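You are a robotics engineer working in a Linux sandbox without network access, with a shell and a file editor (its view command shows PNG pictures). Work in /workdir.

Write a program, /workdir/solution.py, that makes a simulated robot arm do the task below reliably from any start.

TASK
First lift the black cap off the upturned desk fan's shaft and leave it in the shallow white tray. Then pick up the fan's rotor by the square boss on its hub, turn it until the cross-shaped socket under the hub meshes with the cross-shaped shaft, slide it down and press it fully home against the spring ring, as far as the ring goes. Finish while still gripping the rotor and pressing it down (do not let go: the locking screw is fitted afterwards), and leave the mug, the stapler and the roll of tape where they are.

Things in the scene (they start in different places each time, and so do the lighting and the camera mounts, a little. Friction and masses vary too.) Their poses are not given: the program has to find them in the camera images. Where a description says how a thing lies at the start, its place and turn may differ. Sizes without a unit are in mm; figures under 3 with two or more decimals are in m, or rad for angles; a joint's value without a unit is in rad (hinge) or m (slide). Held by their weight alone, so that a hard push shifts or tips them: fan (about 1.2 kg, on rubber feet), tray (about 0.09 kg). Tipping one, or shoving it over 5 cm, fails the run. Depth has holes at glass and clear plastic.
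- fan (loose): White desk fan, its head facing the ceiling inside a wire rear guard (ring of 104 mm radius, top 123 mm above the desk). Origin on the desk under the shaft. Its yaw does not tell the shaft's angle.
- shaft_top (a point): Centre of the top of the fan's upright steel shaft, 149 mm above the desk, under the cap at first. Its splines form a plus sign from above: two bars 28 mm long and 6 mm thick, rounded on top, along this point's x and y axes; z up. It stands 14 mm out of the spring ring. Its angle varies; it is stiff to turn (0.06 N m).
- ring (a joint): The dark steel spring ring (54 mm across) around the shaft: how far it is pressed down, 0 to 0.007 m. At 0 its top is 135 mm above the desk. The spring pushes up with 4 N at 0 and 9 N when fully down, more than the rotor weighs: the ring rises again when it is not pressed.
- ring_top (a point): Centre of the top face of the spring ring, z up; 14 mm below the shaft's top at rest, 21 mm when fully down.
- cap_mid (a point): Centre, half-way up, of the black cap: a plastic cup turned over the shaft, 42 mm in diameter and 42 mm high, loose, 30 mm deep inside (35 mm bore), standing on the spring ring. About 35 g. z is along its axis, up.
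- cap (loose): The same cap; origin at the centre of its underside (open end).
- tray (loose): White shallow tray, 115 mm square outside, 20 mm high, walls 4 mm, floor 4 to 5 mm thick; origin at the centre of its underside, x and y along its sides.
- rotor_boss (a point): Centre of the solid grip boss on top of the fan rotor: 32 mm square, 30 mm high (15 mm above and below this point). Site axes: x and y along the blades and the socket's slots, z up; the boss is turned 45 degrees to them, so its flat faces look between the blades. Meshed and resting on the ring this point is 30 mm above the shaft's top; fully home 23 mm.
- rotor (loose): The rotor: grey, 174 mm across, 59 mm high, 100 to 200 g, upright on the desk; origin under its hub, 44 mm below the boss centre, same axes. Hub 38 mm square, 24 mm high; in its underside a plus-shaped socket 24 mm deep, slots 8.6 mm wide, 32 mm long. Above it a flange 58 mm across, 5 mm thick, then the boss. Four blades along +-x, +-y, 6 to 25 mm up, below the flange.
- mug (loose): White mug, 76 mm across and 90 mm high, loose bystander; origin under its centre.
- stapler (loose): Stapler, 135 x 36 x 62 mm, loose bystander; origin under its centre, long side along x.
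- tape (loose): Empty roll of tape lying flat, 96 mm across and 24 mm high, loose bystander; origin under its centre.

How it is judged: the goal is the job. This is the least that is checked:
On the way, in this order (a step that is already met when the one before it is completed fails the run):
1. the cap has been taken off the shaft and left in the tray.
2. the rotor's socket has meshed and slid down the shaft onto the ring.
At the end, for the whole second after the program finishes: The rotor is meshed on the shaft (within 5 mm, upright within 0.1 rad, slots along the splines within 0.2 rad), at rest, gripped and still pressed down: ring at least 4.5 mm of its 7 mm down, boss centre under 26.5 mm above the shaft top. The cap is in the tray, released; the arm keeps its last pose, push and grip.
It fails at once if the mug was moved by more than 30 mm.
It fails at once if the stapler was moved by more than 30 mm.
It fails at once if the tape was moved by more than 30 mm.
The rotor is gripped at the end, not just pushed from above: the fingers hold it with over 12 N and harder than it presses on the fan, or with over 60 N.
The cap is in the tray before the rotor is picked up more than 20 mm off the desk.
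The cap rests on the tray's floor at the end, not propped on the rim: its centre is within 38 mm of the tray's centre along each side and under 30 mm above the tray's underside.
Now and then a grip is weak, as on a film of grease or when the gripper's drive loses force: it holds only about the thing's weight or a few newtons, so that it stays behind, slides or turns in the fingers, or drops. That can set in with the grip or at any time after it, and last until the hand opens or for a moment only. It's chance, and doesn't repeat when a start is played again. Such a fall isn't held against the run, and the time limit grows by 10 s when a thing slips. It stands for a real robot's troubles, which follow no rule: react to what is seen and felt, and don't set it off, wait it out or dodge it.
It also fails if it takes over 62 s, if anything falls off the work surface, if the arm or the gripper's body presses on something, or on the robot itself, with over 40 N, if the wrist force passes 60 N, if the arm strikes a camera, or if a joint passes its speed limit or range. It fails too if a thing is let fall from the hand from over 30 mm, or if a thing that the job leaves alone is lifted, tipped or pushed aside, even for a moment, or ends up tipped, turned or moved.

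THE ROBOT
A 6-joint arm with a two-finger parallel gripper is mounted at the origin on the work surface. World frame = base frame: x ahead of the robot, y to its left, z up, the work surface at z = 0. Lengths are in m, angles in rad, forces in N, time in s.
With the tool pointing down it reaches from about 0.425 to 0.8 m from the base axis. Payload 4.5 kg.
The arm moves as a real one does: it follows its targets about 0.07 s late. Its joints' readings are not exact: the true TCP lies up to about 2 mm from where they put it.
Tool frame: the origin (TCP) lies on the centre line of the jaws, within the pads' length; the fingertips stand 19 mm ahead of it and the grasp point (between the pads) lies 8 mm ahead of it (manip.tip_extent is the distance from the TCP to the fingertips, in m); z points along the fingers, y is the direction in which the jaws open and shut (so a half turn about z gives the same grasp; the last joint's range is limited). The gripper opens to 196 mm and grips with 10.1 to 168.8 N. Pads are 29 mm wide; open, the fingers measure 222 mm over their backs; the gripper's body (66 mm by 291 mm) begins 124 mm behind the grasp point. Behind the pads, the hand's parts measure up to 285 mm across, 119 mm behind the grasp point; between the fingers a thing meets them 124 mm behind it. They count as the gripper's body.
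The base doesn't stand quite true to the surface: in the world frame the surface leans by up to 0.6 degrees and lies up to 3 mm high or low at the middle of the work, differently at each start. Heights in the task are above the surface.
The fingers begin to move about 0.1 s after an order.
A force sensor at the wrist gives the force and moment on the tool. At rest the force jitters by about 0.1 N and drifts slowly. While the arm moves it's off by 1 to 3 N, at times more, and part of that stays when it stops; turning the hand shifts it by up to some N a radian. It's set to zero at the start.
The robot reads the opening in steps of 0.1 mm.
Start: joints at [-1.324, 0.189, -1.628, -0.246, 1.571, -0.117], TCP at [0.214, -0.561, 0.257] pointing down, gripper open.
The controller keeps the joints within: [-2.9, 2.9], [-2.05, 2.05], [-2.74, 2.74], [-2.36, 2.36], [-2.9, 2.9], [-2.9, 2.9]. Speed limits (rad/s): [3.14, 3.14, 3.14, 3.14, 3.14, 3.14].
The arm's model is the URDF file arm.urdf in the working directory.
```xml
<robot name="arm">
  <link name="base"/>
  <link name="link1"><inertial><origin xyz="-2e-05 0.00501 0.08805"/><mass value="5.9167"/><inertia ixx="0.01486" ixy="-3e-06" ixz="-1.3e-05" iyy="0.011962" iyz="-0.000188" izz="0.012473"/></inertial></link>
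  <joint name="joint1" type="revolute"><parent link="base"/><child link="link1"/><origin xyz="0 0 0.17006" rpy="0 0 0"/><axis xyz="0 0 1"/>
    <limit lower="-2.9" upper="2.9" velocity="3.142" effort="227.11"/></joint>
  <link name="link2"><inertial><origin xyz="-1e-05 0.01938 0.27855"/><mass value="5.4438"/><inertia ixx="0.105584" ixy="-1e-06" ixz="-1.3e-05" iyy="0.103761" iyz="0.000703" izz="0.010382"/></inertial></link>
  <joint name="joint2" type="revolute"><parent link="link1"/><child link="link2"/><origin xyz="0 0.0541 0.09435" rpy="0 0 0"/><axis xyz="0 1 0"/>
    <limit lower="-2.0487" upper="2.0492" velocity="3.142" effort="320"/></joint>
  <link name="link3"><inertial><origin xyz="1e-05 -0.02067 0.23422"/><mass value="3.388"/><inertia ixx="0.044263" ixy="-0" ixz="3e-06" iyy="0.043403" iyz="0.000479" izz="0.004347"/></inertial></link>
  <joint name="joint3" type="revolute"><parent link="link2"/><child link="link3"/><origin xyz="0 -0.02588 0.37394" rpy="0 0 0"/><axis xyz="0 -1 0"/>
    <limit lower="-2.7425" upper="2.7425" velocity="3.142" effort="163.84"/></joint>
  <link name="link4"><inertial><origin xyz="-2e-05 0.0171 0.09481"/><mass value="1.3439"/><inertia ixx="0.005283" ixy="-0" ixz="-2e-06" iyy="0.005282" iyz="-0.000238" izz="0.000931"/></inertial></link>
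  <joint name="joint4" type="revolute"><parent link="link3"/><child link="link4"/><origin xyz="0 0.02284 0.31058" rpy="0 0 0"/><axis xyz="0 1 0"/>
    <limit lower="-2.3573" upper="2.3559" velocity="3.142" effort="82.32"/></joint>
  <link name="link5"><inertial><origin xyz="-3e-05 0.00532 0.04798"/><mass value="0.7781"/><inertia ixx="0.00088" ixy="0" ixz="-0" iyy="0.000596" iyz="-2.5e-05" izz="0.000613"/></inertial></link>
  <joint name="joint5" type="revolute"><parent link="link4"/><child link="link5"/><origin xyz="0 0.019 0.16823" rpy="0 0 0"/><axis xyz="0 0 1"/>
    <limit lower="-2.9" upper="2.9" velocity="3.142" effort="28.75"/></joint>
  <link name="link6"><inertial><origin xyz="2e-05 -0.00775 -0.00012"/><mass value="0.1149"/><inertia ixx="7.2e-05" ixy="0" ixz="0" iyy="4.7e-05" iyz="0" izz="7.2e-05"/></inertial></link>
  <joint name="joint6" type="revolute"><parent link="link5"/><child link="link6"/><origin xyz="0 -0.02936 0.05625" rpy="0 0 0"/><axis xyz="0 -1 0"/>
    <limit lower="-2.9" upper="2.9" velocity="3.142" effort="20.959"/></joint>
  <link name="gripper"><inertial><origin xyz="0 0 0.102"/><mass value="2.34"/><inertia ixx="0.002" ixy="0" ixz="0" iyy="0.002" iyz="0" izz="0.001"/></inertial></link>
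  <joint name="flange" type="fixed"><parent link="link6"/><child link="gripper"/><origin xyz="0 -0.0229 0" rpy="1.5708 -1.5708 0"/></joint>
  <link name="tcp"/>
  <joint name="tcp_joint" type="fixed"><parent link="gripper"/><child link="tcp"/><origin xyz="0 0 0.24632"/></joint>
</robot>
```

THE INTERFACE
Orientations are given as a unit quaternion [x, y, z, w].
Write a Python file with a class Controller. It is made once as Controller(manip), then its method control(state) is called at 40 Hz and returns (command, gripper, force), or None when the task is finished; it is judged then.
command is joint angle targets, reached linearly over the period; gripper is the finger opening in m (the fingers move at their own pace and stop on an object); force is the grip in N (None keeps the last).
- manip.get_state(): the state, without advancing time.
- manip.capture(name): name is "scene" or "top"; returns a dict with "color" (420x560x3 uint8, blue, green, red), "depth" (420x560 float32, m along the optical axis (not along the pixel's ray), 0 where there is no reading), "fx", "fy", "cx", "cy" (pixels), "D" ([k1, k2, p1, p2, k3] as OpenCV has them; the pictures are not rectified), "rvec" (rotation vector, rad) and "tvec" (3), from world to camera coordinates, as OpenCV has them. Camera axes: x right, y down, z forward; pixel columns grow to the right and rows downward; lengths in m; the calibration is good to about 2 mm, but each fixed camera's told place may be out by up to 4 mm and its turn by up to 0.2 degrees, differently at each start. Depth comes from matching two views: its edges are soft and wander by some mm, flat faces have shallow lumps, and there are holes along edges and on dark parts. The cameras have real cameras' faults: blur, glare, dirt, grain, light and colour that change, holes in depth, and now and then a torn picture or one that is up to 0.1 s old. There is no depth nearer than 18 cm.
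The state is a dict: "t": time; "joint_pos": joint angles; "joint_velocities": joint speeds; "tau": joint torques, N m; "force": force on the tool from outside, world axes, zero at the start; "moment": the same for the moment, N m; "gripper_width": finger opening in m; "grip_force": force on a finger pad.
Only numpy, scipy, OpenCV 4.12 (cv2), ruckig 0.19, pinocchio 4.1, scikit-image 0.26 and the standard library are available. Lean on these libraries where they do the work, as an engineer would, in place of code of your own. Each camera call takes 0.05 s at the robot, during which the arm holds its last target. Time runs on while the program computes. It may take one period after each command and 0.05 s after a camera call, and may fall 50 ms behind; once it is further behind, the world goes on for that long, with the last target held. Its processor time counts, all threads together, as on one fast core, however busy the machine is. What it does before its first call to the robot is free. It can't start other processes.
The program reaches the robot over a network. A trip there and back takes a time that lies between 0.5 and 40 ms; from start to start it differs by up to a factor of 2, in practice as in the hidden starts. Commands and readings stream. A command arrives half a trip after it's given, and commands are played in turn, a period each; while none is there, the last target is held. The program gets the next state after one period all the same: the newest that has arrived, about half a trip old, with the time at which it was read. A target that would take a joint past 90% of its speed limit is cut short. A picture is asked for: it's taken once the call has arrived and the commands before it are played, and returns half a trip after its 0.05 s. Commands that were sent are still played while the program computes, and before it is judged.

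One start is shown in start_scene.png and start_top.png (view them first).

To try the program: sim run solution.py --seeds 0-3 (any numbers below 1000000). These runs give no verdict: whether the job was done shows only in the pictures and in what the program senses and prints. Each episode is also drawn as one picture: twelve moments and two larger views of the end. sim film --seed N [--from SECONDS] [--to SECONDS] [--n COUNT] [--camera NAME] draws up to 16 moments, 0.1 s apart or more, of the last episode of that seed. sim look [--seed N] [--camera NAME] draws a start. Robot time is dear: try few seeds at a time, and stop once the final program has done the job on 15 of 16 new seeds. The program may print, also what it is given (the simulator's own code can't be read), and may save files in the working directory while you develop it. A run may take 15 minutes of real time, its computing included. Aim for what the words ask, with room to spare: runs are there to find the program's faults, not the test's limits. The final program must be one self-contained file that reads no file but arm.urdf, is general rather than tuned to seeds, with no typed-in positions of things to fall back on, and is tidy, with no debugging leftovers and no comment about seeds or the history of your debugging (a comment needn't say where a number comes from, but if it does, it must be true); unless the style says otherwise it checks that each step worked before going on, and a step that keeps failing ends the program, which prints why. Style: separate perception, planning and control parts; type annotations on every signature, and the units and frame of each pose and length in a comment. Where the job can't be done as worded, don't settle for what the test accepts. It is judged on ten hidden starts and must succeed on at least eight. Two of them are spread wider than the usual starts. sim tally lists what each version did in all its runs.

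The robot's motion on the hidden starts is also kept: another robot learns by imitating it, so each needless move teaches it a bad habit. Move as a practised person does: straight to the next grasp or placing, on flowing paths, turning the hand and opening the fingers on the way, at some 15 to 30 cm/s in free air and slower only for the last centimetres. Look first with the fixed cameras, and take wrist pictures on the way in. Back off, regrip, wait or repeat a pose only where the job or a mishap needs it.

View /workdir/start_scene.png

View /workdir/start_top.png

```bash
cd /workdir; ls -la; sim --help; sim run --help; sim look --help; sim film --help; nproc; python -V
```

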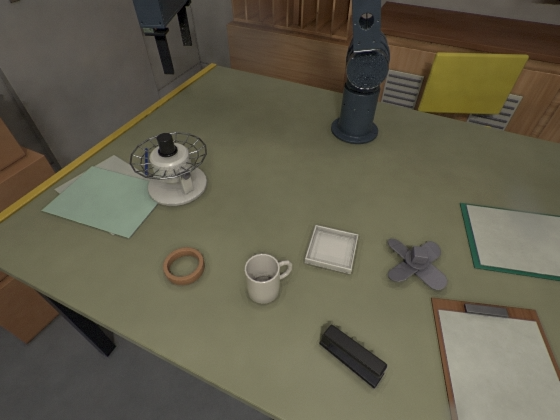

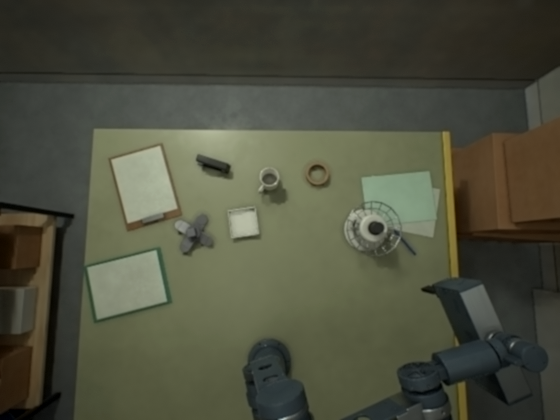

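```text
total 488
drwxr-xr-x  3 agent agent   4096 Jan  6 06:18 .
drwxr-xr-x 23 root  root    4096 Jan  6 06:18 ..
-rw-r--r--  1 agent agent   3059 Jan  1  1970 arm.urdf
drwxr-xr-x  2 agent agent   4096 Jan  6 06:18 pics
-rw-r--r--  1 agent agent 273960 Jan  1  1970 start_scene.png
-rw-r--r--  1 agent agent 205769 Jan  1  1970 start_top.png
usage: sim [-h] {run,look,film,tally} ...

positional arguments:
  {run,look,film,tally}

options:
  -h, --help            show this help message and exit
usage: sim run [-h] [--seeds SEEDS] [--film] program

positional arguments:
  program

options:
  -h, --help     show this help message and exit
  --seeds SEEDS
  --film
usage: sim look [-h] [--seed SEED] [--camera CAMERA]

options:
  -h, --help       show this help message and exit
  --seed SEED
  --camera CAMERA
usage: sim film [-h] [--seed SEED] [--from START] [--to STOP] [--n N]
                [--camera CAMERA]

options:
  -h, --help       show this help message and exit
  --seed SEED
  --from START
  --to STOP
  --n N
  --camera CAMERA
4
Python 3.13.15
```

```bash
cd /workdir; cat arm.urdf | head -5; ls pics; mkdir -p data; cat > grab.py <<'E'
import pickle, time, os, numpy as np
class Controller:
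    def __init__(s, manip):
        s.m=manip
        print([a for a in dir(manip) if not a.startswith('_')], manip.tip_extent)
        st=manip.get_state(); print(st)
        d={'state':st}
        for n in ('scene','top'):
            d[n]=[manip.capture(n) for i in range(4)]
        print(manip.get_state()['t'])
        k=len(os.listdir('data'))
        pickle.dump(d,open(f'data/g{k:03d}.pkl','wb'))
        for n in ('scene','top'): print({k:v for k,v in d[n][0].items() if k not in('color','depth')})
    def control(s,st): return None
E
time sim run grab.py --seeds 0; ls data pics
```

```text
<robot name="arm">
  <link name="base"/>
  <link name="link1"><inertial><origin xyz="-2e-05 0.00501 0.08805"/><mass value="5.9167"/><inertia ixx="0.01486" ixy="-3e-06" ixz="-1.3e-05" iyy="0.011962" iyz="-0.000188" izz="0.012473"/></inertial></link>
  <joint name="joint1" type="revolute"><parent link="base"/><child link="link1"/><origin xyz="0 0 0.17006" rpy="0 0 0"/><axis xyz="0 0 1"/>
    <limit lower="-2.9" upper="2.9" velocity="3.142" effort="227.11"/></joint>
seed 0: ran (2.07 s, 0.07 s of it while the program computed)
  peaks (forces smoothed over 0.04 s; joint_speed as a share of its limit): {'wrist_N': 0.02, 'joint_speed': 0.0}
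  printed:
    ['PlanningError', 'capture', 'get_state', 'tip_extent'] 0.019
    {'t': 0.0, 'joint_pos': array([-1.32400076,  0.18927968, -1.62876912, -0.24562169,  1.57080338,
           -0.11700438]), 'joint_velocities': array([ 5.01355055e-04,  1.01300473e-04, -4.94772308e-04,  2.38688338e-05,
           -5.89837285e-04,  7.31182680e-05]), 'tau': array([-7.46293145e-02, -3.71722036e+01,  2.92656785e+01, -8.22133888e+00,
           -2.65957045e-02,  2.88918860e-03]), 'force': array([0., 0., 0.]), 'moment': array([-4.26964389e-05, -6.00752536e-04,  3.63401457e-04]), 'grip_force': 0.0, 'gripper_width': 0.19653099999999998}
    0.75
    {'fx': 342.97375, 'fy': 342.57124999999996, 'cx': 283.70875, 'cy': 212.5975, 'D': array([-5.293e-02,  5.821e-02,  7.000e-05,  2.400e-04, -1.911e-02]), 'rvec': array([ 1.37812037,  2.21979631, -0.85089366]), 'tvec': array([ 0.2644768 , -0.28793545,  1.2786713 ])}
    {'fx': 305.9816666666667, 'fy': 305.795, 'cx': 280.67833333333334, 'cy': 213.79333333333335, 'D': array([0., 0., 0., 0., 0.]), 'rvec': array([ 2.15608672, -2.16929477,  0.11712838]), 'tvec': array([-0.03425342,  0.57921971,  1.19306048])}
1 run
data:
g000.pkl

pics:

real	0m24.391s
user	0m0.040s
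sys	0m0.020s
```

```bash
cd /workdir; time sim run grab.py --seeds 1-11 | grep -E "^seed|run"; ls data pics
cat > viz.py <<'E'
import pickle,glob,cv2,numpy as np
fs=sorted(glob.glob('data/g*.pkl'))
for n in('scene','top'):
    ims=[pickle.load(open(f,'rb'))[n][0]['color'] for f in fs[:12]]
    cv2.imwrite(f'pics/all_{n}.png',np.vstack([np.hstack(ims[i:i+3]) for i in range(0,12,3)]))
E
python viz.py
```

View /workdir/pics/all_scene.png

View /workdir/pics/all_top.png

```text
seed 1: ran (1.89 s)
seed 2: ran (1.93 s)
seed 3: ran (1.89 s)
seed 4: ran (2.02 s)
seed 5: ran (1.97 s)
seed 6: ran (1.96 s)
seed 7: ran (1.92 s)
seed 8: ran (1.92 s)
seed 9: ran (2.02 s, 0.08 s of it while the program computed)
seed 10: ran (1.9 s)
seed 11: ran (2.02 s)
11 run
data:
g000.pkl
g001.pkl
g002.pkl
g003.pkl
g004.pkl
g005.pkl
g006.pkl
g007.pkl
g008.pkl
g009.pkl
g010.pkl
g011.pkl

pics:

real	0m46.840s
user	0m0.048s
sys	0m0.009s
```

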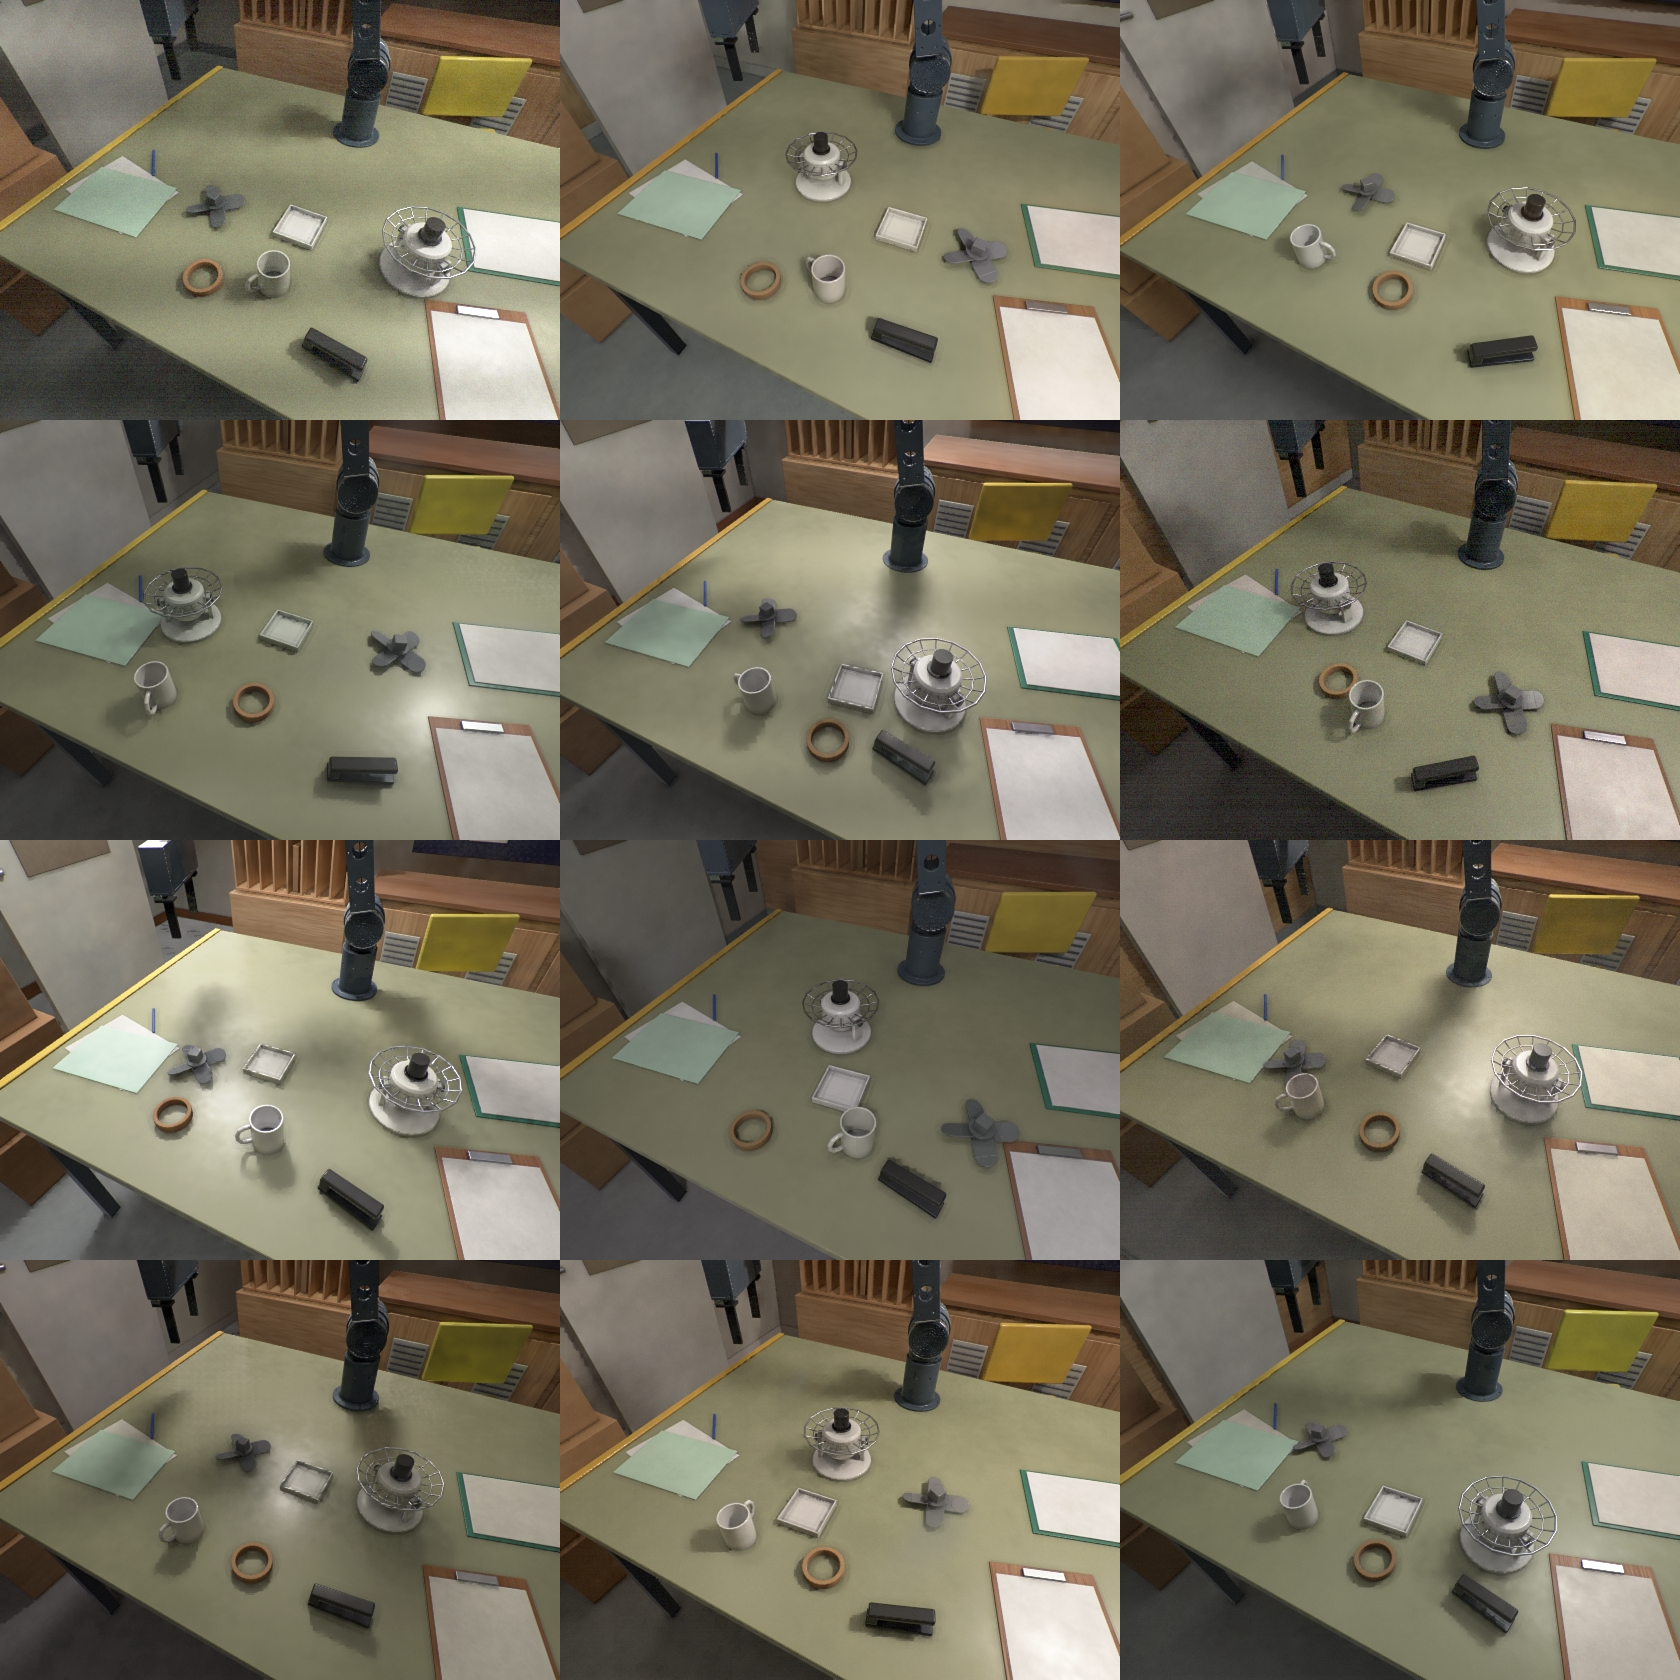

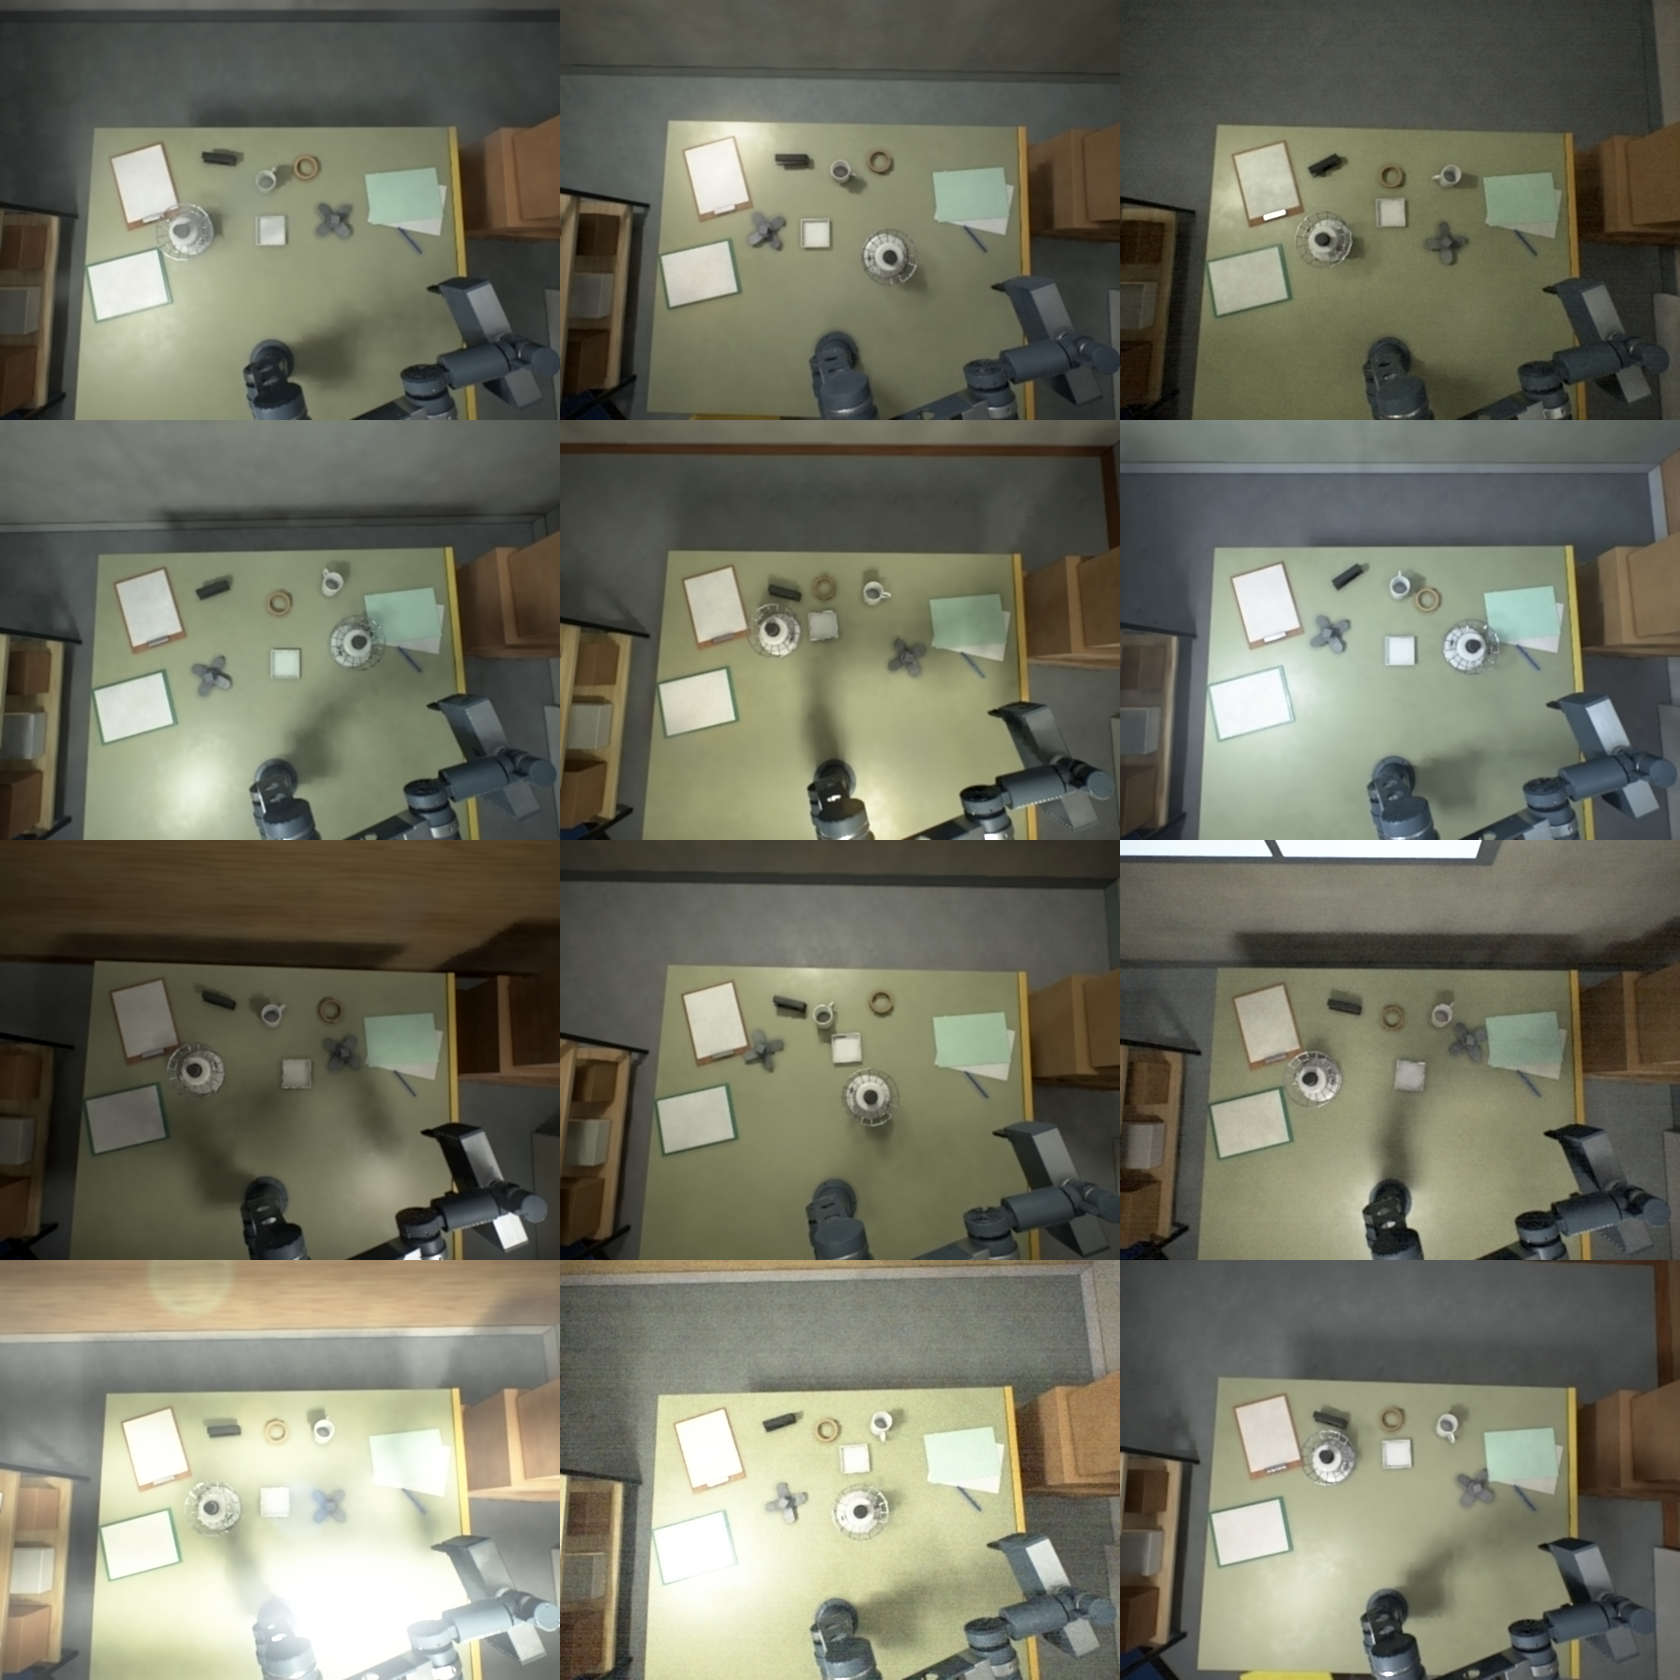

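```bash
cd /workdir; cat > common.py <<'E'
import pickle,glob,cv2,numpy as np
def load(i): return pickle.load(open(f'data/g{i:03d}.pkl','rb'))
def cloud(c,depth=None):
    K=np.array([[c['fx'],0,c['cx']],[0,c['fy'],c['cy']],[0,0,1]])
    u,v=np.meshgrid(np.arange(560),np.arange(420))
    n=cv2.undistortPoints(np.stack([u,v],-1).reshape(-1,1,2).astype(np.float32),K,c['D']).reshape(420,560,2)
    d=c['depth'] if depth is None else depth
    P=np.dstack([n,np.ones((420,560))])*d[...,None]
    R=cv2.Rodrigues(c['rvec'])[0]
    W=(P-c['tvec'])@R
    W[d==0]=np.nan
    return W
def campos(c): return -cv2.Rodrigues(c['rvec'])[0].T@c['tvec']
E
cat > viz.py <<'E'
from common import *
rows=[]
for i in (0,5,8):
    d=load(i); r=[]
    for n,(a,b) in (('scene',(150,120)),('top',(120,110))):
        c=d[n][0];W=cloud(c); print(n,campos(c))
        z=W[...,2]; im=cv2.applyColorMap(np.clip((np.nan_to_num(z)+.01)/.2*255,0,255).astype(np.uint8),cv2.COLORMAP_TURBO); im[np.isnan(z)]=255
        s=3 
        r.append(cv2.resize(im[b:b+200,a:a+330],None,fx=s,fy=s,interpolation=cv2.INTER_NEAREST))
        m=(abs(W[...,0]-.3)<.1)&(abs(W[...,1]+.2)<.2)&(abs(z)<.03)
        z2=cloud(d[n][1])[...,2]
        print(np.nanmean(z[m]),np.nanstd(z[m]),np.nanstd((z-z2)[m]))
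    rows.append(np.hstack(r))
cv2.imwrite('pics/d.png',np.vstack(rows))
E
python viz.py
```

View /workdir/pics/d.png

```text
scene [1.084704   0.22722138 0.74809276]
0.005085250019932945 0.0025895237115281943 0.0031318792290952057
top [ 0.44293369 -0.04112463  1.24987224]
0.002036276769550266 0.004953108980444403 0.006652096643747842
scene [1.09008289 0.21162892 0.73189255]
-0.0013720280028315616 0.0033574346373796064 0.0033200149382044317
top [ 0.43683366 -0.02268843  1.2604634 ]
-0.001332776424422543 0.005113939743825732 0.006997129092866039
scene [1.09101627 0.22261627 0.73601247]
0.0044283978656149145 0.0024725020944417818 0.003139351599561694
top [ 0.47365895 -0.04054979  1.26526253]
0.003894308856391404 0.0048060473269484205 0.00660939891399831
```

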